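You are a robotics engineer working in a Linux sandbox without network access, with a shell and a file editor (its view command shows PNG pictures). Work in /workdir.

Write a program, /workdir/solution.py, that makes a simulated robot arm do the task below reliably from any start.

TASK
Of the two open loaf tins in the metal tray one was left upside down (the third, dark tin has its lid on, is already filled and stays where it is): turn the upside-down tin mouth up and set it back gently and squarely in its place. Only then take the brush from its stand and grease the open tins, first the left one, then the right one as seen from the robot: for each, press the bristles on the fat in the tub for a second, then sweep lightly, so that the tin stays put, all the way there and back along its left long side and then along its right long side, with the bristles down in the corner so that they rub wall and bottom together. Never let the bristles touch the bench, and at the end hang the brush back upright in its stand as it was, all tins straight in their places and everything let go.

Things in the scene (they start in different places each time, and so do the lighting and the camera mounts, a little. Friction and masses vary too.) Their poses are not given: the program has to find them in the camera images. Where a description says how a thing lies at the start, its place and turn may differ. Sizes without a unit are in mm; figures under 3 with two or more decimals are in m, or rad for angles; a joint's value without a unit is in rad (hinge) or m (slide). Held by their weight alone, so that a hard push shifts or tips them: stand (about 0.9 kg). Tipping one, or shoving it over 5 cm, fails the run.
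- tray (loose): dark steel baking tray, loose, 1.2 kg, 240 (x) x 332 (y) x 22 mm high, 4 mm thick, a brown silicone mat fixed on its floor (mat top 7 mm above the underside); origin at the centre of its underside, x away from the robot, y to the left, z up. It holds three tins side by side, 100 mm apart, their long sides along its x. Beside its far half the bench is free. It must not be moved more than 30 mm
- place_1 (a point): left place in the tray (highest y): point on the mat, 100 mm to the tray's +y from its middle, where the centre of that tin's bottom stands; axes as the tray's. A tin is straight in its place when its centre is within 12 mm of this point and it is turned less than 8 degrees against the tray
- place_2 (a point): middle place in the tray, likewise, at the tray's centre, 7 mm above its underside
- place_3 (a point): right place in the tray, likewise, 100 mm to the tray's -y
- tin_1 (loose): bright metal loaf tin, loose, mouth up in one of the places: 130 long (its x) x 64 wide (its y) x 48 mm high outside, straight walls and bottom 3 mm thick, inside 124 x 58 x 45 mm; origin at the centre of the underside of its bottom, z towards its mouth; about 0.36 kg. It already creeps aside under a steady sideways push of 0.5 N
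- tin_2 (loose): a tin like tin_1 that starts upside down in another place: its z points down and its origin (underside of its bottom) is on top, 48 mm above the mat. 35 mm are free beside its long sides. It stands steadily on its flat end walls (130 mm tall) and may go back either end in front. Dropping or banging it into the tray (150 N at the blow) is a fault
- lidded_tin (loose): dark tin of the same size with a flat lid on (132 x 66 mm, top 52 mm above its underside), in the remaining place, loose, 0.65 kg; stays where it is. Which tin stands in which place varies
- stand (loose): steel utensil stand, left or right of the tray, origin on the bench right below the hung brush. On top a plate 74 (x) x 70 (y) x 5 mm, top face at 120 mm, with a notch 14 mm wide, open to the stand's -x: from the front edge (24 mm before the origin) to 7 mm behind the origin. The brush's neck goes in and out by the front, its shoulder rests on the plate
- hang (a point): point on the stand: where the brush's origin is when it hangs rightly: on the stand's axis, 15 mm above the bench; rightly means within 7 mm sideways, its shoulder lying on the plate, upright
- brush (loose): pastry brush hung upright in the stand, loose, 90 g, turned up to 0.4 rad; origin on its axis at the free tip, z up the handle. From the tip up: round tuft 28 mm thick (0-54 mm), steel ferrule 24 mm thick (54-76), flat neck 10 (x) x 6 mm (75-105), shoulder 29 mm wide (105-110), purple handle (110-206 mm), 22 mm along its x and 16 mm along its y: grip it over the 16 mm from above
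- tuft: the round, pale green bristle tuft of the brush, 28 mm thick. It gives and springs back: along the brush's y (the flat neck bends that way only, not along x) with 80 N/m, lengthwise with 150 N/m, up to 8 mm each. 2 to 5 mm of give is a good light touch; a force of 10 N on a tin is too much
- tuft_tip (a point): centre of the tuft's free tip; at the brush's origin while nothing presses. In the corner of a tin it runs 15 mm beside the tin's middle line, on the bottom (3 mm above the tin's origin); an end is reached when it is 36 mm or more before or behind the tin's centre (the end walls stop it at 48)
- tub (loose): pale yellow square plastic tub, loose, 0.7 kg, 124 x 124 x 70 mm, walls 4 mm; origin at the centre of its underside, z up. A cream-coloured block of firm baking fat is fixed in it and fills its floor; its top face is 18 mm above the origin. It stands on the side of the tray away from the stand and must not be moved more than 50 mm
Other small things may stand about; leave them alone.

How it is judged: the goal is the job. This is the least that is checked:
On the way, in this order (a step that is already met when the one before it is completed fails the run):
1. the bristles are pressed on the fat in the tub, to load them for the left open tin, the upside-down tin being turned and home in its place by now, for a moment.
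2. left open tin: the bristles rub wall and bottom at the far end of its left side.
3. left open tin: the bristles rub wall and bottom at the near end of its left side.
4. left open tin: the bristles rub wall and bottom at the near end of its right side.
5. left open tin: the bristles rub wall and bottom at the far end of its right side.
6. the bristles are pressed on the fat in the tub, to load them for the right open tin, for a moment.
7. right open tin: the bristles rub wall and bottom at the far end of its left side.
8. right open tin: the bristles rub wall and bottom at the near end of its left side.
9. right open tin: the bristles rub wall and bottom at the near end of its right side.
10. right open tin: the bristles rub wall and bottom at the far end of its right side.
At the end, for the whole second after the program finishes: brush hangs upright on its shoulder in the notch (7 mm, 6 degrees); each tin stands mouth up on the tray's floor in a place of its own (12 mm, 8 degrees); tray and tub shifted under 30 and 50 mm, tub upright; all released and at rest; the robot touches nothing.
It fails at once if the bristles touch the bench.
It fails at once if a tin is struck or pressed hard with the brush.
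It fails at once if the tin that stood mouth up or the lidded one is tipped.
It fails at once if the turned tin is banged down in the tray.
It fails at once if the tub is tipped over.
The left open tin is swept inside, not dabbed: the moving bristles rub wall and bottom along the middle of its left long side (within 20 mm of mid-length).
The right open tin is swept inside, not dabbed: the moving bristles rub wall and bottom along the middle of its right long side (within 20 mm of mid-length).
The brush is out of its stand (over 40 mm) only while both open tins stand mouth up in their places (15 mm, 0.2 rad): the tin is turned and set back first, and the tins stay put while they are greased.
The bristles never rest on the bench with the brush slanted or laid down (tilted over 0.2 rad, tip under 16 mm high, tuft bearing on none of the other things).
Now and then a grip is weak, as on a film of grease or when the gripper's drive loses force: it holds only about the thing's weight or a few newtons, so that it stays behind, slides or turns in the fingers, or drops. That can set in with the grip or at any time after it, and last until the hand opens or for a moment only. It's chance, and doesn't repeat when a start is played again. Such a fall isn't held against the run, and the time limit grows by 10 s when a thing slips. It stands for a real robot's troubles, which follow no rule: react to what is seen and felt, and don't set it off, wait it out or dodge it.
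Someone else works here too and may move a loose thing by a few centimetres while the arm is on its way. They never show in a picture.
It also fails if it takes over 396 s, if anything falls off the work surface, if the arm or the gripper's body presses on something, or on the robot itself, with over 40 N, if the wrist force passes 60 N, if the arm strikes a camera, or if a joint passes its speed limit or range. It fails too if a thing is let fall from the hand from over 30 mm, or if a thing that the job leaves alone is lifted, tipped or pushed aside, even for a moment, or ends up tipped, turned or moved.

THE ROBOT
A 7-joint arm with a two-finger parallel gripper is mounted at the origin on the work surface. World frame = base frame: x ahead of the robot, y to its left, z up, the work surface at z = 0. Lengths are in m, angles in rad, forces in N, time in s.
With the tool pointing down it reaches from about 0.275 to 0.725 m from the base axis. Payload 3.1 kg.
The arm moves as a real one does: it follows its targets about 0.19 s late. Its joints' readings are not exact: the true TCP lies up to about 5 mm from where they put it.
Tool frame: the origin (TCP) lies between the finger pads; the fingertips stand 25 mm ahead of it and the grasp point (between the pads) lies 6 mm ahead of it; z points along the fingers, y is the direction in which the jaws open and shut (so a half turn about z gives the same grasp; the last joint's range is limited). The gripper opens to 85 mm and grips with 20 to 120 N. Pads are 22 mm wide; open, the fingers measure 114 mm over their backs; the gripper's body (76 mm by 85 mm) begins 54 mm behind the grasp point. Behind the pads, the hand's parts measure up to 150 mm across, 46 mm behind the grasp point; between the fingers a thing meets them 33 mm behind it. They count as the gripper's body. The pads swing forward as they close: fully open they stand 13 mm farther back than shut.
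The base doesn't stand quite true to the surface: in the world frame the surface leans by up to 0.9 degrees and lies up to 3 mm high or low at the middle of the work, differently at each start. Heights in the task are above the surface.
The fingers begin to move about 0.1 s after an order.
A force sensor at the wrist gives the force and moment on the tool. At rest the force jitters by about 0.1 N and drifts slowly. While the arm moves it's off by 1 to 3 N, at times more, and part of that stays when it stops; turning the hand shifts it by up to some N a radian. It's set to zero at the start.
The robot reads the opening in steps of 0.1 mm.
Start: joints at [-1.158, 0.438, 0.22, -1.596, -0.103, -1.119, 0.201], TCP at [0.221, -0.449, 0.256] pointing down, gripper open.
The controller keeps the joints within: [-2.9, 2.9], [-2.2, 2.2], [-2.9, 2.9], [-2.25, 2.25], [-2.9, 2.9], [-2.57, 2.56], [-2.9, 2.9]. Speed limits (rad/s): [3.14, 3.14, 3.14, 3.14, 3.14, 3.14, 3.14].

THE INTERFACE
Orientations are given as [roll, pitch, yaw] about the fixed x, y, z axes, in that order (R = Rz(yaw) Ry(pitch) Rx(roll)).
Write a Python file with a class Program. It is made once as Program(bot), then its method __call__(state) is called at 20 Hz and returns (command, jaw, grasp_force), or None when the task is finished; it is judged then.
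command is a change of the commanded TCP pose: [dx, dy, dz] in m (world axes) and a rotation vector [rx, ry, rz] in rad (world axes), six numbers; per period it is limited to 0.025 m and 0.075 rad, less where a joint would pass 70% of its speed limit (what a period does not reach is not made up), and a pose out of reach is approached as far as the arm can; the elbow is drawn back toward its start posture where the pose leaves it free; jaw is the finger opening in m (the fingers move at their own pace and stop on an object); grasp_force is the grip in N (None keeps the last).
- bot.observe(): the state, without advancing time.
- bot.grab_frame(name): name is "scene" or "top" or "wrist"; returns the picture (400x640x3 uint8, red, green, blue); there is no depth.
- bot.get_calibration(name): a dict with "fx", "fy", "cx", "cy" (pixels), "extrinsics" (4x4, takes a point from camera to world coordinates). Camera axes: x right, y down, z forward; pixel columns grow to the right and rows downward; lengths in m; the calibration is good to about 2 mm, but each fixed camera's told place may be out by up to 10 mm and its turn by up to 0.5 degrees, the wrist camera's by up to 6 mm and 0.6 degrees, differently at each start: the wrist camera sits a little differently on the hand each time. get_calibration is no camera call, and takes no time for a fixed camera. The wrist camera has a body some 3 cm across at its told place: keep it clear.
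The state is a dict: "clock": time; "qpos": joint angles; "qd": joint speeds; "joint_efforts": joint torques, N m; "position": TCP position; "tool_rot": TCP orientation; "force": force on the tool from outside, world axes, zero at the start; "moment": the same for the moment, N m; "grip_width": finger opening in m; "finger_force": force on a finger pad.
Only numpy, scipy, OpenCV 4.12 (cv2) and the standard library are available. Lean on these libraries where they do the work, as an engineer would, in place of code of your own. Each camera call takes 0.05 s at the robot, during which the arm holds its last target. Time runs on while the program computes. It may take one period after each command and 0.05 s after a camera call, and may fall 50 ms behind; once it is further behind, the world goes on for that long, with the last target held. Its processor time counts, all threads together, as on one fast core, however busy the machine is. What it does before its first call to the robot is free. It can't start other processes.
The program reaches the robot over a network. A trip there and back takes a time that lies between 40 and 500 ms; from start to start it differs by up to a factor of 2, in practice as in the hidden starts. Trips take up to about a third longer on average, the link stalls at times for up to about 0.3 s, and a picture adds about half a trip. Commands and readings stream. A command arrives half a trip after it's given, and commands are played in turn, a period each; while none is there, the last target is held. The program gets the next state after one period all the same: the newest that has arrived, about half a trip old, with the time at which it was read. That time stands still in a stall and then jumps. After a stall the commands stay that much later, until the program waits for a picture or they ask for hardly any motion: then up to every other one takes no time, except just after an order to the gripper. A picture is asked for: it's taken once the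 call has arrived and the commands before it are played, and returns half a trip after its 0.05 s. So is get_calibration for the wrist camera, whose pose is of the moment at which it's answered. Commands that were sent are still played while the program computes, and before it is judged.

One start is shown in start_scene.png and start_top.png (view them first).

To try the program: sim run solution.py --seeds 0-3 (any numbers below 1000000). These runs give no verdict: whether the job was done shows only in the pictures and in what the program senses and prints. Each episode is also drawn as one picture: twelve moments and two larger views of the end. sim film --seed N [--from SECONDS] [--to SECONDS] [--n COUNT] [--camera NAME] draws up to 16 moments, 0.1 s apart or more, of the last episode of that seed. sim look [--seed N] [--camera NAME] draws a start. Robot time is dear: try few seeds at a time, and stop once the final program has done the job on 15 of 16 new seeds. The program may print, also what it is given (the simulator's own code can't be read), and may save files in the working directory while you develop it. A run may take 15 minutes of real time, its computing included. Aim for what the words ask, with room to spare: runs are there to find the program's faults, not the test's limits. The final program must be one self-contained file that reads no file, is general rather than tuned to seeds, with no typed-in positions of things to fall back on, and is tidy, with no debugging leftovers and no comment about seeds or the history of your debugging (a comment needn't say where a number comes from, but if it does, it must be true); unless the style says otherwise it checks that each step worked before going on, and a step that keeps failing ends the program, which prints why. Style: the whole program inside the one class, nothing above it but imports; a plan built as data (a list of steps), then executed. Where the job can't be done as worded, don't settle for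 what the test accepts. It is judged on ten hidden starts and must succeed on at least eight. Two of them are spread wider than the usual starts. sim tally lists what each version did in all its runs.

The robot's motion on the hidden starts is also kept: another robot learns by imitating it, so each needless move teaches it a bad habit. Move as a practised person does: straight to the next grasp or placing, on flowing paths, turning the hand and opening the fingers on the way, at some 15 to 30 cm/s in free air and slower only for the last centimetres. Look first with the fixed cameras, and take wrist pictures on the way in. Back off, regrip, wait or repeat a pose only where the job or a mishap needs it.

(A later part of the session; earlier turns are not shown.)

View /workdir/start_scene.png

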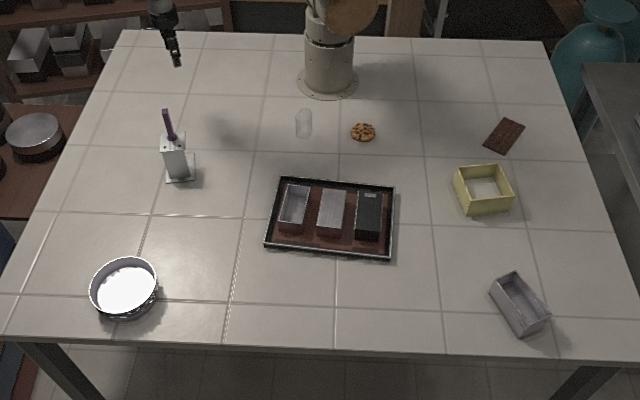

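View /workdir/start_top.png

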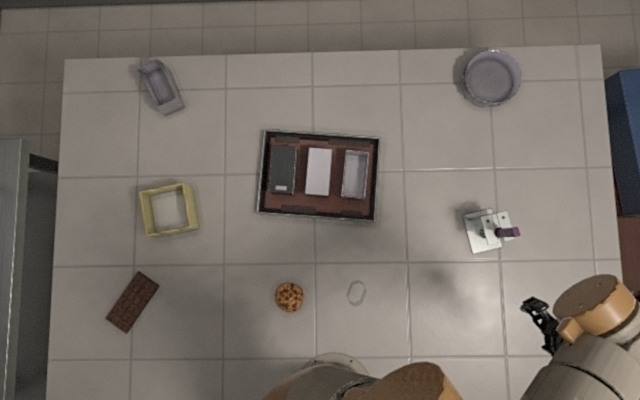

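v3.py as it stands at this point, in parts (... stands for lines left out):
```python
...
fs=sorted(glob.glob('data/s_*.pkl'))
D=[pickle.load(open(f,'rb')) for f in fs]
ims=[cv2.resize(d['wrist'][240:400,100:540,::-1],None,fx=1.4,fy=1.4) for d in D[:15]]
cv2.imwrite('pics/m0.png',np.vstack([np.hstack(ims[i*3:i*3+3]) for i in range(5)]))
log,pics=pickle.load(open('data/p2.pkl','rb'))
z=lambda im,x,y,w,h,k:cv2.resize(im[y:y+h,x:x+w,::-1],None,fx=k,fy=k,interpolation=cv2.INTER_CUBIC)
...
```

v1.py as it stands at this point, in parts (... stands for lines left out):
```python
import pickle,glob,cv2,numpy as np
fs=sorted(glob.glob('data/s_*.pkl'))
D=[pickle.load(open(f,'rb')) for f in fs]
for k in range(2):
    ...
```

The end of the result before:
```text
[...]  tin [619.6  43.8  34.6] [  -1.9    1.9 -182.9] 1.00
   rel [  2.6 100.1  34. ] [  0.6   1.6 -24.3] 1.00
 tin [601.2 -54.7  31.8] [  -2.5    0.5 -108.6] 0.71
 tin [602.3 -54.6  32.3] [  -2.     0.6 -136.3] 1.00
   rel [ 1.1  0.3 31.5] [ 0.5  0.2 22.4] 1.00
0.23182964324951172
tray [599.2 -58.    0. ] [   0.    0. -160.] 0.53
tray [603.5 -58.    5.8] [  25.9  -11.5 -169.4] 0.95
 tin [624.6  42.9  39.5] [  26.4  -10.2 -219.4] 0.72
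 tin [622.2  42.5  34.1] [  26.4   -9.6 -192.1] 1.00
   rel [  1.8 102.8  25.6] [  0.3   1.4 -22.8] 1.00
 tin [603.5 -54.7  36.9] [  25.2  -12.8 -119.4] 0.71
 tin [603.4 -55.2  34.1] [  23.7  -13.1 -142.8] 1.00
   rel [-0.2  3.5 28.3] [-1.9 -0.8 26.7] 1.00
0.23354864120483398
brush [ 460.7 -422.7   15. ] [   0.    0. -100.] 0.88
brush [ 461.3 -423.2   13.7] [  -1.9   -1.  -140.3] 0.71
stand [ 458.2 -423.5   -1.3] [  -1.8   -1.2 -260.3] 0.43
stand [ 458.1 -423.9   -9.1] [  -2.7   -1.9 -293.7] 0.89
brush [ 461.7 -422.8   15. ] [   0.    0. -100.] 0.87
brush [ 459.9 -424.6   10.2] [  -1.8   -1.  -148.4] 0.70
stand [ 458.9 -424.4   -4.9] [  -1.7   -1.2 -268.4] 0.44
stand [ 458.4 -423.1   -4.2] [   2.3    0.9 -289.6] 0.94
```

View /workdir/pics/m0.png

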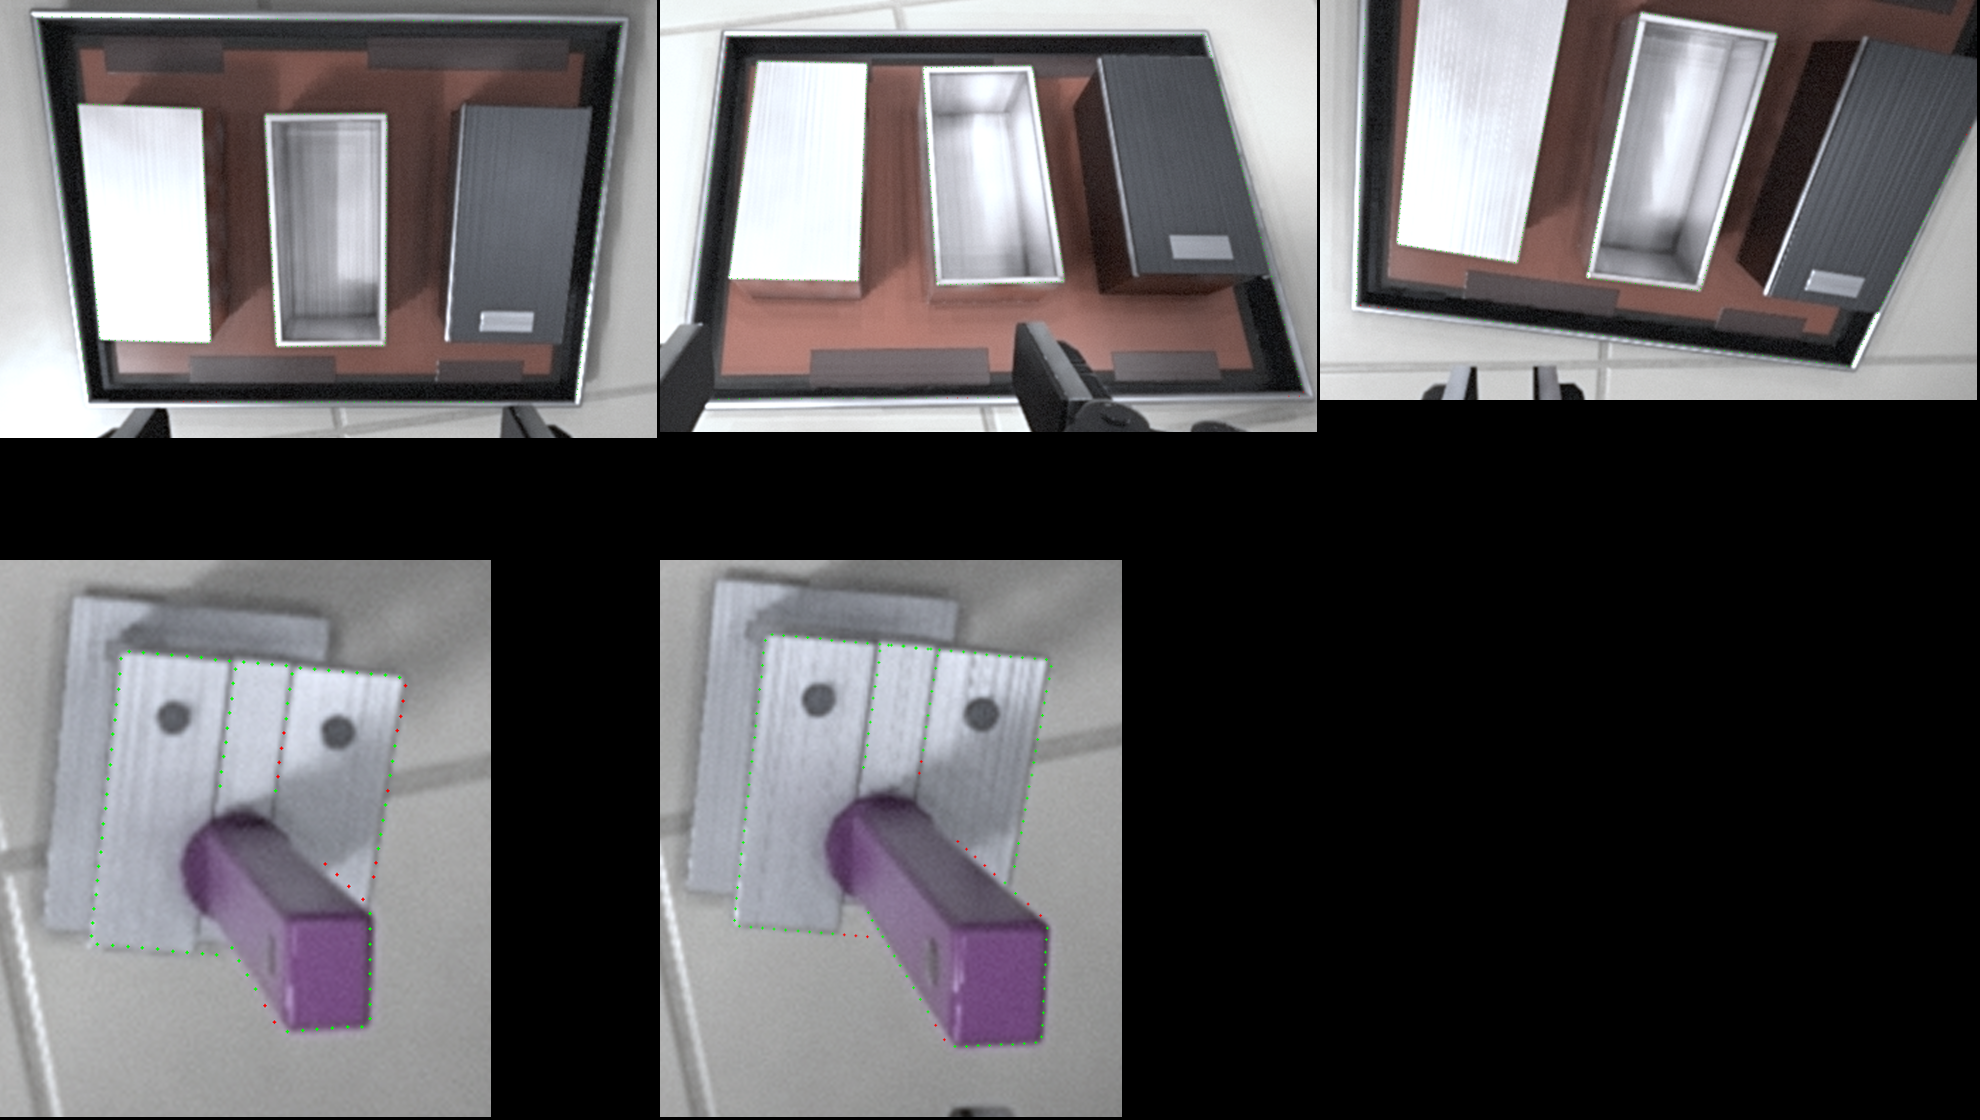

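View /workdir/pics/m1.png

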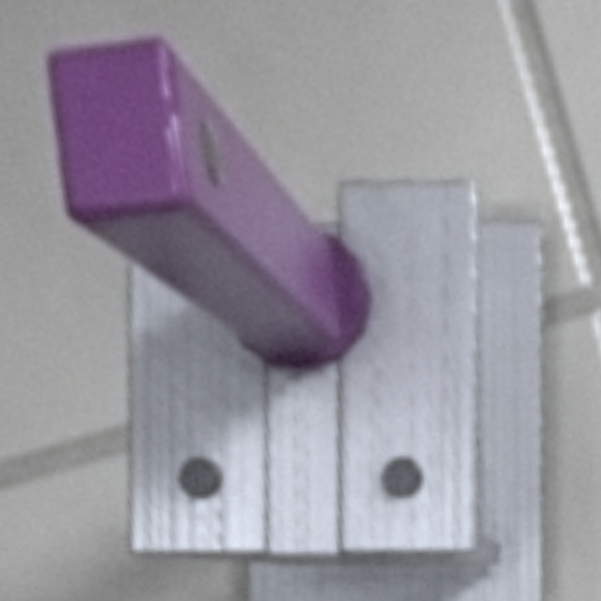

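```bash
cd /workdir; cat > solution.py <<'E'
import itertools
from types import SimpleNamespace as Bag

import cv2
import numpy as np
from scipy.spatial.transform import Rotation


class Program:
    """Turns the upside-down loaf tin over, greases both open tins and hangs the brush back.

    Poses are 4x4 matrices in metres; the shapes given to box() and drum() are in millimetres.
    A tin's frame lies at the middle of its box, with z towards the mouth.
    """

    class Setback(Exception):
        """A step did not work."""

    PLAN = [
        ("survey",),
        ("turn_tin",),
        ("take_brush",),
        ("load_brush",),
        ("grease", "left"),
        ("load_brush",),
        ("grease", "right"),
        ("hang_brush",),
        ("inspect",),
    ]
    TRIES = 4
    PERIOD = 0.05

    # The arm: its shoulder, the wrist centre in the tool frame, and the comfortable span between the two.
    SHOULDER = np.array([0.0, 0.0, 0.366])
    WRIST = np.array([0.0, 0.0, -0.335])
    UPPER_ARM, FOREARM = 0.417, 0.327
    NEAREST, FARTHEST = 0.375, 0.70
    # Balls that enclose the hand, the camera and the wrist: x, y, z, radius in the tool frame.
    HAND = np.array([(0, 47, 8, 10), (0, -47, 8, 10), (0, 48, -15, 11), (0, -48, -15, 11), (0, 53, -45, 19),
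                     (0, -53, -45, 19), (0, 0, -90, 48), (0, 0, -150, 52), (0, 0, -210, 55), (0, 0, -270, 70),
                     (0, 0, -335, 105), (73, 9, -118, 32)]) / 1000
    DOWN = np.diag([1.0, -1.0, -1.0, 1.0])

    # Speeds of the TCP.
    FAST, NEAR, SWEEP, CREEP = 0.27, 0.10, 0.05, 0.012

    TIN = np.array([0.065, 0.032, 0.024])
    MAT = 0.007
    PLACES = (0.1, 0.0, -0.1)
    GRIP_HEIGHT = 0.181
    SIDE_GIVE, TIP_GIVE = 0.0032, 0.0038

    # Weights of red, green and blue that make a thing stand out.
    GREY = (1 / 3, 1 / 3, 1 / 3)
    BLUE = (0.0, 0.3, 0.7)
    PURPLE = (0.3, -1.8, 1.5)
    GREEN = (-1.2, 2.0, -0.8)
    YELLOW = (0.0, 1.5, -1.5)

    def __init__(self, bot):
        self.bot = bot
        self.state = None
        self.script = self.execute()
        self.jaw, self.force = 0.085, 60.0
        self.held = None
        self.tray_rim = [(self.box((-117, 117), (-163, 163), (22,)), self.BLUE, -1)]
        self.tin_top = [(self.box((-65, 65), (-32, 32), (24,)), self.BLUE, 1)]
        self.tin_body = self.box((-65, 65), (-32, 32), (-24, 24))
        self.lidded_body = self.box((-66, 66), (-33, 33), (-24, 28))
        self.tub_rim = [(self.box((-62, 62), (-62, 62), (70,)), self.YELLOW, 1),
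                        (self.box((-54, 54), (-54, 54), (70,)), self.YELLOW, -0.5)]
        self.tub_body = [(self.box((-62, 62), (-62, 62), (0, 70)), self.YELLOW, 1)]
        self.screws = [(self.drum(4.1, (120.5,), 35.5, y), self.GREY, -1) for y in (20, -20)]
        self.plate = [(self.box((-24, 50), (-35, 35), (120,)), self.GREY, 0)]
        self.handle = self.box((-10.7, 10.7), (-7.7, 7.7), (110, 206))
        self.collar = self.drum(14.5, (105, 110))
        self.ferrule = self.drum(12, (54, 76))
        self.tuft = self.drum(14, (0, 54))

    def __call__(self, state):
        self.state = state
        command = next(self.script, None)
        return None if command is None else (command, self.jaw, self.force)

    def execute(self):
        for name, *args in self.PLAN:
            for _ in range(self.TRIES):
                try:
                    yield from getattr(self, name)(*args)
                    break
                except self.Setback as setback:
                    print(f"{self.state['clock']:.1f} s, {name}: {setback}")
            else:
                print(f"Stopped: {name} keeps failing.")
                return
        print("Done.")

    def require(self, condition, reason):
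        if not condition:
            raise self.Setback(reason)

    def note(self, *a):
        pass

    # ---------------------------------------------------------------- steps

    def survey(self):
        """Find everything with the fixed cameras, and calibrate the wrist camera on the fingers."""
        self.target = self.coordinates(self.tool())
        self.target[3:5] = 0
        picture = self.bot.grab_frame("top")
        self.white = np.median(picture[100:300, 100:540].reshape(-1, 3), axis=0).astype(np.float32)
        top = self.fixed_view("top", picture)
        self.calibrate_wrist()
        self.tray, score = self.search(top, self.tray_rim, self.pose((0.56, 0, 0)), (0.24, 0.3),
                                       np.arange(-0.6, 0.61, 0.04), 0.004)
        self.require(score > 0.5, "the tray is not in sight")
        self.tray, _ = self.fit([top], self.tray_rim, self.tray, self.spread(0.02, 0.001, 0.001, 0.1), (3, 2, 2))
        self.sort_tins([top])
        self.tub, score = self.search(top, self.tub_rim, self.pose((0.5, 0, 0)), (0.35, 0.62),
                                      np.arange(-0.78, 0.78, 0.13), 0.005)
        self.require(score > 0.25, "the tub is not in sight")
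        spot = self.purple_spot(top, 0.19)
        self.require(spot is not None, "the brush is not in sight")
        self.stand = self.pose((spot[0], spot[1], 0))
        self.note("survey", self.tray, self.tub, self.stand, self.lidded, self.turned)
        yield from ()

    def turn_tin(self):
        """Bring the upside-down tin home mouth up, standing it on its end on the way."""
        k = self.turned
        while not self.is_home(k):
            yield from self.move_tin(k)

    def move_tin(self, k):
        """One pick and place that brings tin k nearer to standing mouth up in its place."""
        grip, goal = self.choose_move(k)
        hand = self.tins[k] @ grip
        self.jaw = 0.084
        yield from self.travel(self.route(self.look_pose(k, hand)))
        seen = self.tins[k]
        self.see_tin(self.wrist_view(), k)
        if np.linalg.norm(seen[:3, 3] - self.tins[k][:3, 3]) > 0.015:
            grip, goal = self.choose_move(k)
        else:
            grip, goal = self.choose_move(k, [grip])
        hand = self.tins[k] @ grip
        yield from self.travel([(hand @ self.pose((0, 0, -0.05)), self.FAST), (hand, self.NEAR)])
        yield from self.close(2 * np.abs(grip[:3, 1]) @ self.TIN, 80)
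        in_hand = np.linalg.inv(self.tool()) @ self.tins[k]
        in_hand[1, 3] = 0
        yield from self.travel(self.carry_route(hand, goal @ grip, goal @ grip))
        view = self.wrist_view()
        in_hand = self.see_held_tin(view, in_hand)
        hand = goal @ np.linalg.inv(in_hand)
        yield from self.set_down(hand)
        yield from self.release(0.084)
        self.tins[k] = self.tool() @ in_hand
        self.note("set", self.tins[k], goal)
        self.exit = [(self.matrix(self.target) @ self.pose((0, 0, -0.05)), self.NEAR * 1.5)]

    def take_brush(self):
        self.jaw = 0.084
        lean = self.brush_lean()
        over = self.hand_pose(self.apply(self.stand, (-0.005, 0, 0.275)), 0.0, lean)
        yield from self.travel(self.route(over, 0.28), jaw=0.055)
        self.check_tins()
        brush = self.see_hung_brush(self.wrist_view())
        hand = brush @ self.hand_pose((0, 0, self.GRIP_HEIGHT), 0.0, lean) @ self.pose((0, 0, -0.006))
        yield from self.travel([(self.raised(hand, 0.05), self.FAST), (hand, self.NEAR)])
        yield from self.close(0.016, 60)
        self.see_gripped_brush(self.wrist_view(), brush)
        hung = self.tool() @ self.brush
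        self.brush_turn = self.heading(hung) - self.heading(self.stand)
        self.exit = [(self.brush_hand(self.on_stand(0, 0.010)), 0.05),
                     (self.brush_hand(self.on_stand(-0.048, 0.014)), self.NEAR),
                     (self.brush_hand(self.on_stand(-0.060, 0.085)), self.FAST)]

    def load_brush(self):
        """Press the bristles on the fat."""
        yaw = np.arctan2(self.tub[1, 3], self.tub[0, 3]) / 2
        yield from self.travel(self.brush_route(self.pose((*self.tub[:2, 3], 0.1), yaw)))
        view = self.wrist_view()
        self.see_held_brush(view)
        self.see_tub(view)
        fat = self.apply(self.tub, (0, 0, 0.018))
        at = lambda height: self.brush_hand(self.pose(fat + (0, 0, height), yaw))
        yield from self.travel([(at(0.05), self.FAST), (at(0.008), 0.15), (at(-self.TIP_GIVE - 0.001), 0.03)])
        yield from self.wait(0.6)
        view = self.wrist_view()
        self.note("fat", self.tuft_give(view), np.linalg.inv(self.tub) @ self.tool() @ self.brush)
        yield from self.wait(0.4)
        self.exit = [(at(0.082), 0.2)]

    def grease(self, which):
        """Sweep there and back along the left long side of a tin, then along its right."""
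        k = (min if which == "left" else max)(self.tins)
        yield from self.travel(self.brush_route(self.in_tin(k, -0.02, 0, 0.075)))
        view = self.wrist_view()
        self.see_held_brush(view)
        self.see_open_tin(view, k, 0.05)
        at = lambda x, y, z: self.brush_hand(self.in_tin(k, x, y, z))
        way = [(at(-0.034, 0.005, 0.05), self.FAST), (at(-0.038, 0.008, 0.008), self.NEAR)]
        for side in (1, -1):
            wall = side * (0.015 + self.SIDE_GIVE)
            yield from self.travel(way + [(at(-0.041, wall - side * 0.001, -self.TIP_GIVE), 0.03)])
            view = self.wrist_view()
            self.see_open_tin(view, k, 0)
            self.note("corner", self.tuft_give(view), np.linalg.inv(self.in_tin(k, 0, 0, 0)) @ self.tool() @ self.brush)
            for x in (0.042, -0.042):
                yield from self.travel([(at(x, wall, -self.TIP_GIVE), self.SWEEP)])
                view = self.wrist_view()
                self.see_open_tin(view, k, 0)
                self.note("end", self.tuft_give(view), np.linalg.inv(self.in_tin(k, 0, 0, 0)) @ self.tool() @ self.brush)
            way = [(at(-0.040, -0.010, -0.002), self.SWEEP)]
        self.exit = [(at(-0.036, -0.006, 0.006), self.SWEEP), (at(-0.028, 0, 0.06), 0.15), (at(-0.02, 0, 0.09), self.FAST)]

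    def hang_brush(self):
        yield from self.travel(self.brush_route(self.on_stand(-0.055, 0.12)))
        view = self.wrist_view()
        self.see_held_brush(view)
        self.see_stand(view)
        at = lambda x, z: self.brush_hand(self.on_stand(x, z))
        yield from self.travel([(at(-0.052, 0.014), 0.2), (at(-0.03, 0.012), self.NEAR), (at(0, 0.010), 0.06),
                                (at(0, 0.0), 0.025)])
        yield from self.release(0.055)
        yield from self.travel([(self.raised(self.matrix(self.target), 0.075), 0.18)])

    def inspect(self):
        brush = self.see_hung_brush(self.wrist_view())
        self.note("hung", np.linalg.inv(self.stand) @ brush)
        self.check_tins()
        yield from ()

    # ---------------------------------------------------------------- planning

    def place(self, k):
        return self.tray @ self.pose((0, self.PLACES[k], self.MAT + self.TIN[2]))

    def is_home(self, k, shift=0.009, turn=0.1):
        off = np.linalg.inv(self.place(k)) @ self.tins[k]
        return off[2, 2] > 0.99 and np.hypot(*off[:2, 3]) < shift and abs(off[1, 0]) < turn

    def in_tin(self, k, x, y, z):
        """The upright brush with its tip z above the bottom of tin k, x towards the far end."""
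        tin = self.tins[k] @ self.pose(yaw=0 if self.tins[k][0, 0] > 0 else np.pi)
        return tin @ self.pose((x, y, z + 0.003 - self.TIN[2]))

    def on_stand(self, x, z):
        """The brush, turned as it was found, x behind and z above its hanging place."""
        return self.stand @ self.pose((x, 0, 0.015 + z), self.brush_turn)

    def brush_hand(self, brush):
        return brush @ np.linalg.inv(self.brush)

    def hand_pose(self, xyz, yaw, lean):
        """The hand pointing down, then leant so that it points ahead."""
        return self.pose(xyz, yaw, -lean) @ self.DOWN

    def stretch(self, hands):
        return np.linalg.norm(hands[..., :3, :3] @ self.WRIST + hands[..., :3, 3] - self.SHOULDER, axis=-1)

    def brush_lean(self):
        """The least lean of the hand on the brush that brings all the brushwork within reach."""
        tips = [self.apply(self.stand, (0, 0, 0.09)), self.apply(self.stand, (-0.055, 0, 0.135)),
                self.apply(self.tub, (0, 0, 0.1))]
        tips += [self.in_tin(k, x, 0, z)[:3, 3] for k in self.tins for x, z in ((0.045, 0), (-0.02, 0.09))]
        for lean in np.arange(0, 0.4, 0.02):
            hands = np.array([self.hand_pose(tip + (0, 0, self.GRIP_HEIGHT + 0.006), 0, lean) for tip in tips])
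            if self.stretch(hands).max() < self.FARTHEST - 0.01:
                break
        return lean

    def obstacles(self, k):
        """Everything but tin k, as (pose, half sizes) of boxes."""
        boxes = [(self.place(self.lidded), (0.066, 0.033, 0.028)),
                 (self.tub @ self.pose((0, 0, 0.035)), (0.072, 0.072, 0.042)),
                 (self.stand @ self.pose((0.01, 0, 0.06)), (0.07, 0.07, 0.075)),
                 (self.stand @ self.pose((0, 0, 0.12)), (0.04, 0.04, 0.115))]
        boxes += [(tin, self.TIN) for j, tin in self.tins.items() if j != k]
        for s in (1, -1):
            boxes += [(self.tray @ self.pose((s * 0.118, 0, 0.011)), (0.002, 0.166, 0.011)),
                      (self.tray @ self.pose((0, s * 0.164, 0.011)), (0.12, 0.002, 0.011))]
        return boxes

    def clearance(self, points, boxes):
        gap = np.full(points.shape[:-1], np.inf)
        for T, half in boxes:
            outside = np.maximum(np.abs((points - T[:3, 3]) @ T[:3, :3]) - half, 0)
            gap = np.minimum(gap, np.sqrt((outside ** 2).sum(-1)))
        return gap

    def strain(self, hands, boxes):
        """How awkward hand poses are: infinite where out of reach or in collision."""
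        cost = np.full(hands.shape[:-2], np.inf)
        radial = np.arctan2(hands[..., 1, 3], hands[..., 0, 3])
        twist = np.abs((self.hand_yaw(hands) - radial + np.pi) % (2 * np.pi) - np.pi)
        stretch = self.stretch(hands)
        higher = hands.copy()
        higher[..., 2, 3] += 0.07
        slack = np.minimum(np.minimum(stretch, self.stretch(higher)) - self.NEAREST,
                           self.FARTHEST - np.maximum(stretch, self.stretch(higher)))
        fine = (slack > 0) & (twist < 2.2) & (hands[..., 2, 2] < -0.3) & (np.abs(hands[..., 2, 1]) < 0.6)
        balls = hands[fine][:, None, :3, 3] + self.HAND[:, :3] @ hands[fine][:, :3, :3].transpose(0, 2, 1)
        room = np.minimum(self.clearance(balls, boxes), balls[..., 2] - self.tray[2, 3]) - self.HAND[:, 3]
        cost[fine] = np.where(room.min(1) > 0,
                              np.exp(-slack[fine] / 0.015) + np.exp(-room[:, 6:].min(1) / 0.02)
                              + np.maximum(twist[fine] - 1.6, 0) + 2 * np.maximum(0.7 + hands[fine][:, 2, 2], 0), np.inf)
        return cost

    @staticmethod
    def hand_yaw(hands):
        return np.arctan2(hands[..., 0, 1], -hands[..., 1, 1])

    def effort(self, a, b):
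        """Roughly the seconds from hand poses a to hand poses b."""
        turn = np.abs(self.hand_yaw(a) - self.hand_yaw(b))
        return np.linalg.norm(a[..., :3, 3] - b[..., :3, 3], axis=-1) / 0.2 + 0.4 * turn

    def tin_grips(self):
        """Hand poses in a tin's frame: across two opposite walls near an end, slanting in over the edge."""
        grips = []
        for roll, end, slant, flip in itertools.product(range(4), (0, np.pi), np.radians([20, 27, 33, 39, 45]), (0, np.pi)):
            point = (-0.041, 0, self.TIN[2 - roll % 2] - 0.015)
            grips.append(self.pose(roll=roll * np.pi / 2) @ self.pose(yaw=end) @ self.hand_pose(point, 0, slant)
                         @ self.pose((0, 0, -0.006), flip))
        return np.array(grips)

    def standing_poses(self, k, boxes):
        """Free poses of tin k on its end: in its own place, or on the bench beside the tray's far half."""
        spots = [(x, self.PLACES[k] * 0.95, self.MAT) for x in (-0.066, -0.035, 0, 0.035, 0.066)]
        spots += [(x, y, 0) for x in (0.04, 0.08) for y in (0.225, -0.225)]
        spots = [s for s in spots if self.clearance(self.apply(self.tray, np.add(s, (0, 0, 0.01))), boxes) > 0.047]
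        upright = np.array([self.pose((0, 0, self.TIN[0]), yaw, pitch) for pitch in (np.pi / 2, -np.pi / 2)
                            for yaw in np.arange(0, 2 * np.pi, np.pi / 16)])
        return np.concatenate([self.tray @ self.pose(spot) @ upright for spot in spots])

    def choose_move(self, k, grips=None):
        """The grip on tin k and the pose to bring it to: home if possible, else on its end for a regrasp."""
        boxes = self.obstacles(k)
        tin, every = self.tins[k], self.tin_grips()
        homes = np.array([self.place(k) @ self.pose(yaw=yaw) for yaw in (0, np.pi)])
        first = every if grips is None else np.array(grips)
        take = self.strain(tin @ first, boxes) if grips is None else np.zeros(len(first))
        self.require(np.isfinite(take).any(), "there is no way to grip the tin")
        first, take = first[np.isfinite(take)], take[np.isfinite(take)]
        take = take + 0.5 * self.effort(self.matrix(self.target), tin @ first)
        direct = take + self.strain(homes[:, None] @ first, boxes) + self.effort(tin @ first, homes[:, None] @ first)
        if np.isfinite(direct).any():
            h, g = np.unravel_index(direct.argmin(), direct.shape)
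            return first[g], homes[h]
        lay = self.strain(homes[:, None] @ every, boxes)
        h, g = np.nonzero(np.isfinite(lay))
        stands = self.standing_poses(k, boxes)
        put, retake = stands[:, None] @ first, stands[:, None] @ every[g]
        there = take + self.strain(put, boxes) + self.effort(tin @ first, put)
        back = lay[h, g] + self.strain(retake, boxes) + self.effort(retake, homes[h] @ every[g])
        total = there[:, :, None] + back[:, None] + self.effort(put[:, :, None], retake[:, None])
        self.require(np.isfinite(total).any(), "there is no room to stand the tin on its end")
        s, g, _ = np.unravel_index(total.argmin(), total.shape)
        return first[g], stands[s]

    def look_pose(self, k, hand):
        """A pose on the way in to a grip from which the wrist camera has the tin in view."""
        standing = abs(self.tins[k][2, 0]) > 0.7
        return self.raised(hand @ self.pose((0, 0, -0.06)), 0.01 if standing else 0.07)

    def route(self, goal, height=0.0):
        """Waypoints for the empty hand: out of the last grip, then over everything to the goal."""
        way, self.exit = self.exit, []
        start = self.coordinates(way[-1][0]) if way else self.target.copy()
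        end = self.coordinates(goal)
        brush = self.stand[:2, 3]
        points = np.linspace(start, end, 20)
        gap = np.linalg.norm(points[:, :2] - brush, axis=1)
        near = np.flatnonzero(gap < 0.16)
        if len(near) and points[near, 2].min() < 0.27:
            for i in sorted({near[0], near[-1]} - {0, 19}):
                way.append((self.matrix(np.r_[points[i, :2], max(0.28, points[i, 2]), points[i, 3:]]), self.FAST))
        elif abs(start[5] - end[5]) > 1.5 or start[4] * end[4] < -0.2:
            for share in (0.3, 0.7):
                point = start + share * (end - start)
                point[2] = max(start[2], end[2]) + 0.02
                if abs(start[5] - end[5]) > 1.5:
                    point[4] *= 0.35
                way.append((self.matrix(point), self.FAST))
        return way + [(goal, self.FAST)]

    def carry_route(self, start, end, _):
        """Waypoints that lift a tin over its neighbours, turn it and bring it to just above its goal."""
        a, b = self.coordinates(self.raised(start, 0.06)), self.coordinates(self.raised(end, 0.06))
        middle = (a + b) / 2
        middle[2] = max(a[2], b[2])
        return [(self.raised(start, 0.015), 0.06), (self.matrix(a), 0.16), (self.matrix(middle), 0.2),
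                (self.matrix(b), 0.2)]

    def brush_route(self, brush):
        way, self.exit = self.exit, []
        return way + [(self.brush_hand(brush), self.FAST)]

    # ---------------------------------------------------------------- motion

    def tool(self):
        return self.pose(self.state["position"], *self.state["tool_rot"][::-1])

    def coordinates(self, hand):
        """x, y, z, roll, pitch, yaw of a hand pose, counted from pointing down."""
        return np.r_[hand[:3, 3], Rotation.from_matrix((hand @ self.DOWN)[:3, :3]).as_euler("xyz")]

    def matrix(self, coordinates):
        return self.pose(coordinates[:3], *coordinates[:2:-1]) @ self.DOWN

    def raised(self, T, height):
        return self.pose((0, 0, height)) @ T

    def trajectory(self, waypoints):
        """One set of coordinates per period along the waypoints, with rounded corners and gentle ends."""
        points, times = [self.target], [0.0]
        for hand, speed in waypoints:
            leg = np.linspace(points[-1], self.coordinates(hand), 9)
            turns = Rotation.from_euler("xyz", leg[:, 3:])
            span = np.linalg.norm(leg[:, :3] - turns.apply(self.WRIST * (1, 1, 1)) - self.SHOULDER, axis=1)
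            elbow = np.arccos(np.clip((span ** 2 - self.UPPER_ARM ** 2 - self.FOREARM ** 2)
                                      / (2 * self.UPPER_ARM * self.FOREARM), -1, 1))
            seconds = np.max([np.linalg.norm(np.diff(leg[:, :3], axis=0), axis=1) / speed,
                              (turns[1:] * turns[:-1].inv()).magnitude() / 1.15,
                              np.abs(np.diff(leg[:, 4])) / 0.75, np.abs(np.diff(elbow)) / 1.0], axis=0)
            points += list(leg[1:])
            times += list(times[-1] + np.cumsum(seconds + 1e-6))
        kernel = np.hanning(12)[1:-1]
        clock = np.arange(2 - len(kernel), times[-1] / self.PERIOD + len(kernel)) * self.PERIOD
        return np.stack([np.convolve(np.interp(clock, times, axis), kernel / kernel.sum(), "valid")
                         for axis in np.transpose(points)], axis=1)

    def step_to(self, coordinates):
        turn = Rotation.from_euler("xyz", coordinates[3:]) * Rotation.from_euler("xyz", self.target[3:]).inv()
        command = np.r_[coordinates[:3] - self.target[:3], turn.as_rotvec()]
        self.target = coordinates
        return command

    def travel(self, waypoints, jaw=None):
        path = self.trajectory(waypoints)
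        for i, coordinates in enumerate(path):
            if jaw is not None and i == len(path) // 2:
                self.jaw = jaw
            yield self.step_to(coordinates)
        yield from self.wait(0.25)

    def wait(self, seconds):
        for _ in range(round(seconds / self.PERIOD)):
            yield np.zeros(6)

    def close(self, width, force):
        self.jaw, self.force = 0.0, force
        widths = []
        for _ in range(70):
            yield np.zeros(6)
            widths.append(self.state["grip_width"])
            if self.state["finger_force"] > 0.5 * force and len(widths) > 2 and np.ptp(widths[-2:]) < 0.0003:
                break
        self.note("closed", widths[-1], self.state["finger_force"])
        self.require(abs(widths[-1] - width) < 0.004, "the fingers closed on nothing")

    def release(self, opening):
        self.jaw = opening
        yield from self.wait(0.5)

    def set_down(self, hand):
        """Lower the held tin until it bears on the ground."""
        path = self.trajectory([(self.raised(hand, 0.025), 0.15), (self.raised(hand, 0.007), 0.06),
                                (self.raised(hand, -0.002), self.CREEP)])
        for coordinates in path:
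            yield self.step_to(coordinates)
        yield from self.wait(0.8)

    # ---------------------------------------------------------------- seeing the things

    def calibrate_wrist(self):
        """Find how the wrist camera sits on the hand from where it sees the open finger pads."""
        picture = self.bot.grab_frame("wrist")
        self.lens = self.bot.get_calibration("wrist")
        self.state = self.bot.observe()
        told = np.linalg.inv(self.tool()) @ self.lens["extrinsics"]
        view = self.make_view(picture, self.lens, told)
        view.hidden[345:] = 1
        pads = [(self.box((-10, 10), (s * 42.8, s * 50.3), (-24, 10)), self.GREY, -1) for s in (1, -1)]
        backs = [self.box((-22, 0), (s * 52, s * 70), (-24, 4)) for s in (1, -1)]
        fits = [self.fit([view], pads, self.pose((x, y, 0)), self.spread(0.005, 0.005, 0.002, 0.002),
                         (14, 9, 5, 3, 2), backs) for x, y in itertools.product((-0.003, 0.002), (-0.0025, 0.0025))]
        shift, quality = max(fits, key=lambda fit: fit[1])
        self.note("mount", shift, quality)
        self.require(quality > 0.4, "the wrist camera does not see the fingers")
        self.mount = np.linalg.inv(shift) @ told
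        self.exit = []

    def sort_tins(self, views):
        """Tell the lidded tin by its darkness, and the upside-down one by its plain top."""
        shade, pattern = np.zeros(3), np.zeros(3)
        for view, k in itertools.product(views, range(3)):
            top = self.flatten(view, self.place(k) @ self.pose((0, 0, 0.024)), (0.05, 0.022), 0.002).mean(2)
            shade[k] += np.median(top)
            pattern[k] += self.hollowness(view, self.place(k))
        self.lidded = int(shade.argmin())
        self.turned = min((k for k in range(3) if k != self.lidded), key=lambda k: pattern[k])
        self.tins = {k: self.place(k) @ self.pose(roll=np.pi * (k == self.turned)) for k in range(3) if k != self.lidded}
        self.note("sort", shade.round(2).tolist(), pattern.round(3).tolist())

    def hollowness(self, view, tin):
        """How much the top of a tin varies in shade: little for a bottom, much for a mouth."""
        tin, _ = self.fit([view], self.tin_top, tin, self.spread(0.01, 0.001, 0.001, 0.05), (3, 2, 2))
        top = self.flatten(view, tin @ self.pose((0, 0, 0.024)), (0.06, 0.027), 0.0015).mean(2)
        return np.abs(top - cv2.GaussianBlur(top, (0, 0), 5)).mean() / top.mean()

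    def check_tins(self):
        top = self.fixed_view("top")
        tray, _ = self.search(top, self.tray_rim, self.tray, (0.06, 0.06), np.arange(-0.2, 0.21, 0.04), 0.004)
        tray, quality = self.fit([top], self.tray_rim, tray, self.spread(0.02, 0.001, 0.001, 0.1), (3, 2, 2))
        for k in self.tins:
            home = tray @ self.pose((0, self.PLACES[k], self.MAT + self.TIN[2]))
            tin, score = self.search(top, self.tin_top, home, (0.04, 0.03), np.arange(-0.3, 0.31, 0.06), 0.002)
            tin, quality = self.fit([top], self.tin_top, tin, self.spread(0.01, 0.001, 0.001, 0.1), (3, 2, 2))
            self.note("check", k, np.linalg.inv(home) @ tin, score, quality, self.hollowness(top, tin))

    def tin_edges(self, view, tin):
        """The faces of a tin that the camera sees."""
        eye = self.apply(np.linalg.inv(tin), view.T[:3, 3])
        parts = [(self.tin_body[self.tin_body[:, i] * eye[i] > 0], self.GREY, 0)
                 for i in range(3) if abs(eye[i]) > self.TIN[i] + 0.01]
        return parts

    def see_tin(self, view, k):
        tin = self.tins[k]
        if abs(tin[2, 2]) > 0.99:
            bodies = [self.apply(self.place(j), self.lidded_body) for j in range(3)]
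            before = self.tray
            tray, score = self.search(view, self.tray_rim, self.tray, (0.06, 0.06), np.arange(-0.24, 0.25, 0.04), 0.004)
            bodies = [self.apply(tray @ np.linalg.inv(before), body) for body in bodies]
            self.tray, quality = self.fit([view], self.tray_rim, tray, self.spread(0.02, 0.008, 0.006, 0.1), solids=bodies)
            self.note("tray", self.tray, score, quality)
            self.require(quality > 0.4, "the tray is not where it was")
            for j in self.tins:
                self.tins[j] = self.tray @ np.linalg.inv(before) @ self.tins[j]
            self.see_open_tin(view, k, 0.045)
        else:
            tin, quality = self.fit([view], self.tin_edges, tin, self.spread(0.01, 0.002, 0.003, 0.05), (10, 6, 4, 3, 2))
            self.note("standing", tin, self.tins[k], quality)
            self.tins[k] = tin

    def see_open_tin(self, view, k, span):
        flip = self.pose(roll=np.pi * (self.tins[k][2, 2] < 0))
        tin = self.tins[k] @ flip
        score = 0
        if span:
            tin, score = self.search(view, self.tin_top, tin, (span, span), np.arange(-0.3, 0.31, 0.05), 0.002)
        tin, quality = self.fit([view], self.tin_top, tin, self.spread(0.01, 0.006, 0.002, 0.05))
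        self.note("tin", k, tin, score, quality)
        self.require(quality > 0.5, "the tin is not to be seen")
        self.tins[k] = tin @ flip

    def see_held_tin(self, view, in_hand):
        tin, quality = self.fit([view], self.tin_edges, view.tool @ in_hand, self.spread(0.002, 0.002, 0.02, 0.02),
                                (8, 5, 3, 2))
        self.note("held", np.linalg.inv(in_hand) @ np.linalg.inv(view.tool) @ tin, quality)
        return np.linalg.inv(view.tool) @ tin

    def see_tub(self, view):
        tub, score = self.search(view, self.tub_rim, self.tub, (0.07, 0.07), np.arange(-0.5, 0.51, 0.07), 0.003)
        self.tub, quality = self.fit([view], self.tub_body, tub, self.spread(0.02, 0.008, 0.005, 0.1), (8, 5, 3, 2))
        self.note("tub", self.tub, score, quality)
        self.require(quality > 0.4, "the tub is not to be seen")

    def purple_spot(self, view, height):
        """Where the middle of the largest purple patch lies, taken to be at the given height."""
        red, green, blue = cv2.split(cv2.GaussianBlur(view.image, (0, 0), 1))
        count, _, stats, middles = cv2.connectedComponentsWithStats((np.minimum(red, blue) > 1.2 * green + 0.03).astype(np.uint8))
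        if count < 2 or stats[1:, 4].max() < 15:
            return None
        ray = view.T[:3, :3] @ np.r_[(middles[1 + stats[1:, 4].argmax()] - view.c) / view.f, 1]
        return view.T[:3, 3] + ray * (height - view.T[2, 3]) / ray[2]

    def see_hung_brush(self, view):
        """The brush in its stand; updates the stand too."""
        top = [(self.handle[self.handle[:, 2] > 0.2], self.PURPLE, 1)]
        brush, score = self.search(view, top, self.raised(self.pose(self.stand[:3, 3]), 0.015), (0.06, 0.06),
                                   np.arange(-0.8, 0.81, 0.16), 0.0015)
        brush, quality = self.fit([view], [(self.handle, self.PURPLE, 1)], brush, self.spread(0.02, 0.005, 0.003, 0.3),
                                  (10, 6, 4, 2), [self.apply(brush, self.collar)])
        self.note("brush", brush, score, quality)
        self.require(quality > 0.4, "the brush is not in its stand")
        solids = [self.apply(brush, self.handle), self.apply(brush, self.collar)]
        stand, score = self.search(view, self.screws, self.raised(brush, -0.015), (0.005, 0.005),
                                   np.arange(-0.9, 0.91, 0.04), 0.001, solids)
        self.fit_stand(view, stand, solids)
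        self.note("stand", self.stand, score)
        brush[2, 3] = self.stand[2, 3] + 0.015
        brush, quality = self.fit([view], [(self.handle, self.PURPLE, 1)], brush, self.spread(0.02, 0.0003, 0.003, 0.3),
                                  (6, 4, 2), solids[1:])
        self.note("brush", brush, quality)
        return brush

    def fit_stand(self, view, stand, solids):
        spread = self.spread(0.01, 0.006, 0.002, 0.1)
        stand, quality = self.fit([view], self.screws, stand, spread, (4, 3, 2), solids)
        self.note("screws", stand, quality)
        self.require(quality > 0.5, "the stand is not to be seen")
        self.stand, quality = self.fit([view], self.plate + 6 * self.screws, stand, spread, (3, 2, 2), solids)
        self.note("plate", self.stand, quality)

    def see_stand(self, view):
        stand, score = self.search(view, self.screws, self.stand, (0.06, 0.06), np.arange(-0.4, 0.41, 0.05), 0.001)
        self.note("stand", stand, score)
        self.fit_stand(view, stand, [])

    def see_gripped_brush(self, view, brush):
        self.fit_stand(view, self.stand, [self.apply(brush, self.handle), self.apply(brush, self.collar)])
        brush = brush.copy()
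        brush[2, 3] = self.stand[2, 3] + 0.015
        self.brush = np.linalg.inv(view.tool) @ brush
        lean = np.arctan2(self.brush[0, 2], -self.brush[2, 2])
        squared = self.pose(self.brush[:3, 3] * (1, 0, 1), 0, -lean) @ self.DOWN
        self.note("gripped", self.brush, squared)
        self.brush = squared
        self.held = "brush"
        self.brush_parts(view)

    def brush_parts(self, view):
        view = Bag(**{**vars(view), "hidden": view.fingers})
        brush = view.tool @ self.brush
        collar, q1 = self.fit([view], [(self.collar, self.PURPLE, 1)], brush, self.spread(0.005, 0.0001, 0.0001, 0.0001),
                              (6, 4, 2), [self.apply(brush, self.box((-18, 0), (-8, 8), (110, 206)))])
        tuft, q2 = self.fit([view], [(self.tuft, self.GREEN, 1)], brush, self.spread(0.005, 0.0001, 0.0001, 0.0001),
                            (8, 5, 3, 2), [self.apply(brush, self.collar), self.apply(brush, self.handle)])
        self.note("parts", np.linalg.inv(brush) @ collar, q1, np.linalg.inv(brush) @ tuft, q2)
        return tuft

    def see_held_brush(self, view):
        tuft = np.linalg.inv(view.tool) @ self.brush_parts(view)
        self.brush = tuft

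    def tuft_give(self, view):
        return np.linalg.inv(view.tool @ self.brush) @ self.brush_parts(view)

    # ---------------------------------------------------------------- pictures and edge fitting

    def make_view(self, picture, lens, T):
        image = picture.astype(np.float32) / self.white
        return Bag(image=image, T=T, f=np.array([lens["fx"], lens["fy"]]), c=np.array([lens["cx"], lens["cy"]]),
                   gradient=[cv2.Sobel(image, -1, dx, 1 - dx, scale=0.125) for dx in (1, 0)],
                   hidden=np.zeros(image.shape[:2], np.uint8))

    def fixed_view(self, name, picture=None):
        lens = self.bot.get_calibration(name)
        return self.make_view(self.bot.grab_frame(name) if picture is None else picture, lens, lens["extrinsics"])

    def wrist_view(self):
        """A wrist picture with the arm at rest; the fingers and a held brush are masked out."""
        picture = self.bot.grab_frame("wrist")
        self.state = self.bot.observe()
        tool = self.tool()
        self.note("lag", np.linalg.inv(self.matrix(self.target)) @ tool, np.abs(self.state["qd"]).max())
        if np.linalg.norm(tool[:3, 3] - self.target[:3]) > 0.004:
            self.target = self.coordinates(tool)
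        view = self.make_view(picture, self.lens, tool @ self.mount)
        view.tool = tool
        gap = 500 * self.state["grip_width"]
        tip = 24 - 13 * (gap / 42.5) ** 2
        solids = [solid for s in (1, -1) for solid in (self.box((-11, 11), (s * gap, s * (gap + 15)), (-30, tip)),
                                                       self.box((-19, 19), (s * gap, s * (gap + 30)), (-45, tip - 36)),
                                                       self.box((-19, 19), (0, s * 75), (-50, -40)))]
        view.fingers = view.hidden = self.cover(view, [self.apply(tool, solid) for solid in solids])
        if self.held == "brush":
            brush = [self.apply(tool @ self.brush, part) for part in (self.handle, self.collar, self.tuft)]
            view.hidden = view.fingers | self.cover(view, brush, 7)
        return view

@@VISION@@

    # ---------------------------------------------------------------- geometry

    @staticmethod
    def spread(across, height, tilt, turn):
        return np.array([across, across, height, tilt, tilt, turn])

@@GEOM@@
E
python3 - <<'E'
v=open('/workdir/vis.py').read()
geom=v[v.index('    @staticmethod\n    def pose'):v.index('    def project')].rstrip()
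vis=v[v.index('    def project'):v.index('    def make_view')].rstrip()
vis=vis.replace("        self.dbg=[]\n        for radius","        for radius").replace("            self.dbg=[]\n","").replace("                self.dbg.append((view,px,px+gaps[-1][:,None]*rows[:,3:5],weights[-1]))\n","").replace("        gx = gy = 0\n","")
s=open('/workdir/solution.py').read().replace('@@VISION@@',vis).replace('@@GEOM@@',geom)
s=s.replace('''        yield from self.release(0.055)
''','''        yield from self.release(0.055)
        self.held = None
''')
open('/workdir/solution.py','w').write(s)
E
cat > devtail.py <<'E'

Base=Program
import pickle,os,time
class Program(Base):
    def __init__(s,bot):
        s.L=dict(states=[],pics=[],fits=[],notes=[]); s.views={}
        Base.__init__(s,bot)
    def __call__(s,st):
        try: r=Base.__call__(s,st)
        except Exception:
            import traceback; print(traceback.format_exc()); r=None
        s.L['states'].append((st,getattr(s,'target',None),s.jaw))
        if r is None:
            s.L['white']=s.white; s.L['mount']=getattr(s,'mount',None)
            pickle.dump(s.L,open('data/run_%d.pkl'%(time.time()*1000),'wb')); print('tray',s.tray[:2,3].round(3))
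        return r
    def make_view(s,picture,lens,T):
        v=Base.make_view(s,picture,lens,T); v.n=len(s.L['pics']); s.L['pics'].append((picture,lens,T,s.state)); return v
    def fit(s,views,parts,T,spread,*a,**k):
        r=Base.fit(s,views,parts,T,spread,*a,**k)
        for v in views:
            s.L['fits'].append((v.n,parts(v,r[0]) if callable(parts) else parts,r[0],r[1]))
        return r
    def note(s,*a):
        s.L['notes'].append((s.state['clock'],len(s.L['pics'])-1,a))
E
cat > mk.sh <<'E'
cat solution.py devtail.py > dev.py
E
cat > show.py <<'E'
import pickle,glob,sys,cv2,numpy as np
from scipy.spatial.transform import Rotation as Ro
def load(i): return pickle.load(open(sorted(glob.glob('data/run_*.pkl'))[i],'rb'))
def fmt(x):
    if isinstance(x,np.ndarray) and x.shape==(4,4):
        import warnings; warnings.simplefilter('ignore')
        return '[%.1f %.1f %.1f|%.1f %.1f %.1f]'%(*(x[:3,3]*1e3),*Ro.from_matrix(x[:3,:3]).as_euler('xyz',degrees=True))
    if isinstance(x,(float,np.floating)): return '%.3f'%x
    return str(x)
def overlay(L,n,k=2,ov=True):
    pic,lens,T,st=L['pics'][n]
    im=cv2.resize(pic[:,:,::-1],None,fx=k,fy=k,interpolation=cv2.INTER_CUBIC)
    for m,parts,P,q in L['fits']:
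        if m!=n or not ov: continue
        for c,_,_ in parts:
            p=(c@P[:3,:3].T+P[:3,3]-T[:3,3])@T[:3,:3];px=p[:,:2]/p[:,2:]*lens['fx']+[lens['cx'],lens['cy']]
            h=cv2.convexHull((((px+.5)*k-.5)*16).astype(np.int32));cv2.polylines(im,[h],True,(0,255,255) if q>.5 else (255,0,0),1,cv2.LINE_AA,4)
    cv2.putText(im,'%d t=%.1f'%(n,st['clock']),(5,25),0,.9,(0,0,255),2)
    return im
if __name__=='__main__':
    L=load(int(sys.argv[1]))
    if len(sys.argv)==2 or sys.argv[2][0].isalpha():
        keys=sys.argv[2:]
        for t,n,a in L['notes']:
            if not keys or a[0] in keys: print('%.1f #%d'%(t,n),*map(fmt,a))
    else:
        ns=[n for a in sys.argv[2:] for n in (range(int(a.split('-')[0]),int(a.split('-')[1])+1) if '-' in a else [int(a)]) if n<len(L['pics'])]
        c=2 if len(ns)<=6 else 3; w=1920//c
        ims=[cv2.resize(overlay(L,n),(w,w*5//8),interpolation=cv2.INTER_AREA) for n in ns]
        ims+=[ims[0]*0]*(-len(ims)%c)
        cv2.imwrite('pics/m0.png',np.vstack([np.hstack(ims[i:i+c]) for i in range(0,len(ims),c)]))
E
cat > off.py <<'E'
# offline: survey on saved starts + flip planning through the controller model
import pickle,glob,time,sys,numpy as np,ik
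from solution import Program
from show import fmt
np.set_printoptions(precision=2,suppress=True,linewidth=200)
D=[pickle.load(open(f,'rb')) for f in sorted(glob.glob('data/s_*.pkl'))]
class Bot:
    def __init__(s,d):s.d=d
    def grab_frame(s,n):return s.d[n]
    def get_calibration(s,n):return s.d[n+'_c']
    def observe(s):return s.d['st']
def follow(P,way,S):
    for c in P.trajectory(way):
        P.target=c;H=P.matrix(c);q=ik.step(S['q'],H[:3,3],H[:3,:3],0.015);S['v']=max(S['v'],np.abs(q-S['q']).max()*20);S['q']=q
        S['lim']=min(S['lim'],(ik.LIM-np.abs(q)).min());S['n']+=1
        balls=P.apply(H,P.HAND[:,:3]);S['room']=min(S['room'],(P.clearance(balls,P.obstacles(P.turned))-P.HAND[:,3]).min())
if __name__=='__main__':
  for i,d in enumerate(D):
    P=Program(Bot(d));P.state=d['st'];N=[];P.note=lambda *a:N.append(a)
    t=time.process_time();list(P.survey());t=time.process_time()-t
    print(i,'%.2f'%t,P.tray[:2,3],P.stand[:2,3],P.lidded,P.turned,N[1][1:],'%.2f'%N[0][2],'lean %.2f'%P.brush_lean())
    for k in range(3):
        P.turned=k;P.lidded=(k+1)%3;P.tins={k:P.place(k)@P.pose(roll=np.pi),(k+2)%3:P.place((k+2)%3)}
        P.target=P.coordinates(P.tool());P.exit=[];S=dict(q=ik.Q0.copy(),v=0,lim=9,n=0,room=9);out=''
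        try:
          while not P.is_home(k):
            t=time.process_time();g,goal=P.choose_move(k);t=time.process_time()-t;h=P.tins[k]@g
            follow(P,P.route(P.look_pose(k,h)),S);follow(P,[(h@P.pose((0,0,-.05)),.27),(h,.1)],S)
            follow(P,P.carry_route(h,goal@g,0),S);follow(P,[(goal@g,.1)],S);P.tins[k]=goal;P.exit=[(goal@g@P.pose((0,0,-.05)),.15)]
            a,b=P.coordinates(h),P.coordinates(goal@g);out+=' (%.0f,%.0f)->(%.0f,%.0f) %s %.2fs'%(*np.degrees([-a[4],a[5],-b[4],b[5]]),(np.linalg.inv(P.tray)@goal)[:2,3],t)
        except Program.Setback as e: out+=str(e)
        print('    ',k,out,'v %.1f lim %.2f T %.1f room %.3f'%(S['v'],S['lim'],S['n']/20,S['room']))
E
OMP_NUM_THREADS=1 python3 off.py
```

```text
0 0.22 [ 0.61 -0.05] [ 0.47 -0.41] 2 0 ([1.1, 0.9, 0.45], [0.008, 0.03, 0.061]) 0.85 lean 0.06
     0  (33,-9)->(-57,-88) [-0.07  0.1 ] 0.01s (-57,92)->(33,-9) [0.  0.1] 0.00s v 2.2 lim 0.00 T 17.4 room 0.008
     1  (33,-9)->(-57,92) [-0.03  0.  ] 0.01s (-57,-88)->(33,-9) [0. 0.] 0.00s v 2.3 lim 0.00 T 17.0 room 0.001
     2 there is no room to stand the tin on its end v 0.0 lim 9.00 T 0.0 room 9.000
1 0.14 [0.58 0.03] [ 0.46 -0.27] 1 2 ([0.77, 0.52, 1.08], [0.041, 0.043, 0.007]) 0.82 lean 0.16
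     0  (27,8)->(-63,-70) [-0.03  0.09] 0.01s (-70,110)->(20,8) [0.  0.1] 0.00s v 1.6 lim 0.00 T 17.6 room 0.008
     1  (27,8)->(-63,110) [-0.07  0.  ] 0.01s (-63,-70)->(27,8) [0. 0.] 0.01s v 2.0 lim 0.00 T 17.3 room 0.007
     2  (33,8)->(-57,87) [ 0.  -0.1] 0.01s (-57,-93)->(33,8) [ 0.  -0.1] 0.00s v 2.0 lim 0.00 T 17.6 room 0.001
Traceback (most recent call last):
  File "/workdir/off.py", line 20, in <module>
    t=time.process_time();list(P.survey());t=time.process_time()-t
                          ~~~~^^^^^^^^^^^^
  File "/workdir/solution.py", line 124, in survey
    self.require(spot is not None, "the brush is not in sight")
    ~~~~~~~~~~~~^^^^^^^^^^^^^^^^^^^^^^^^^^^^^^^^^^^^^^^^^^^^^^^
  File "/workdir/solution.py", line 100, in require
    raise self.Setback(reason)
solution.Program.Setback: the brush is not in sight
```

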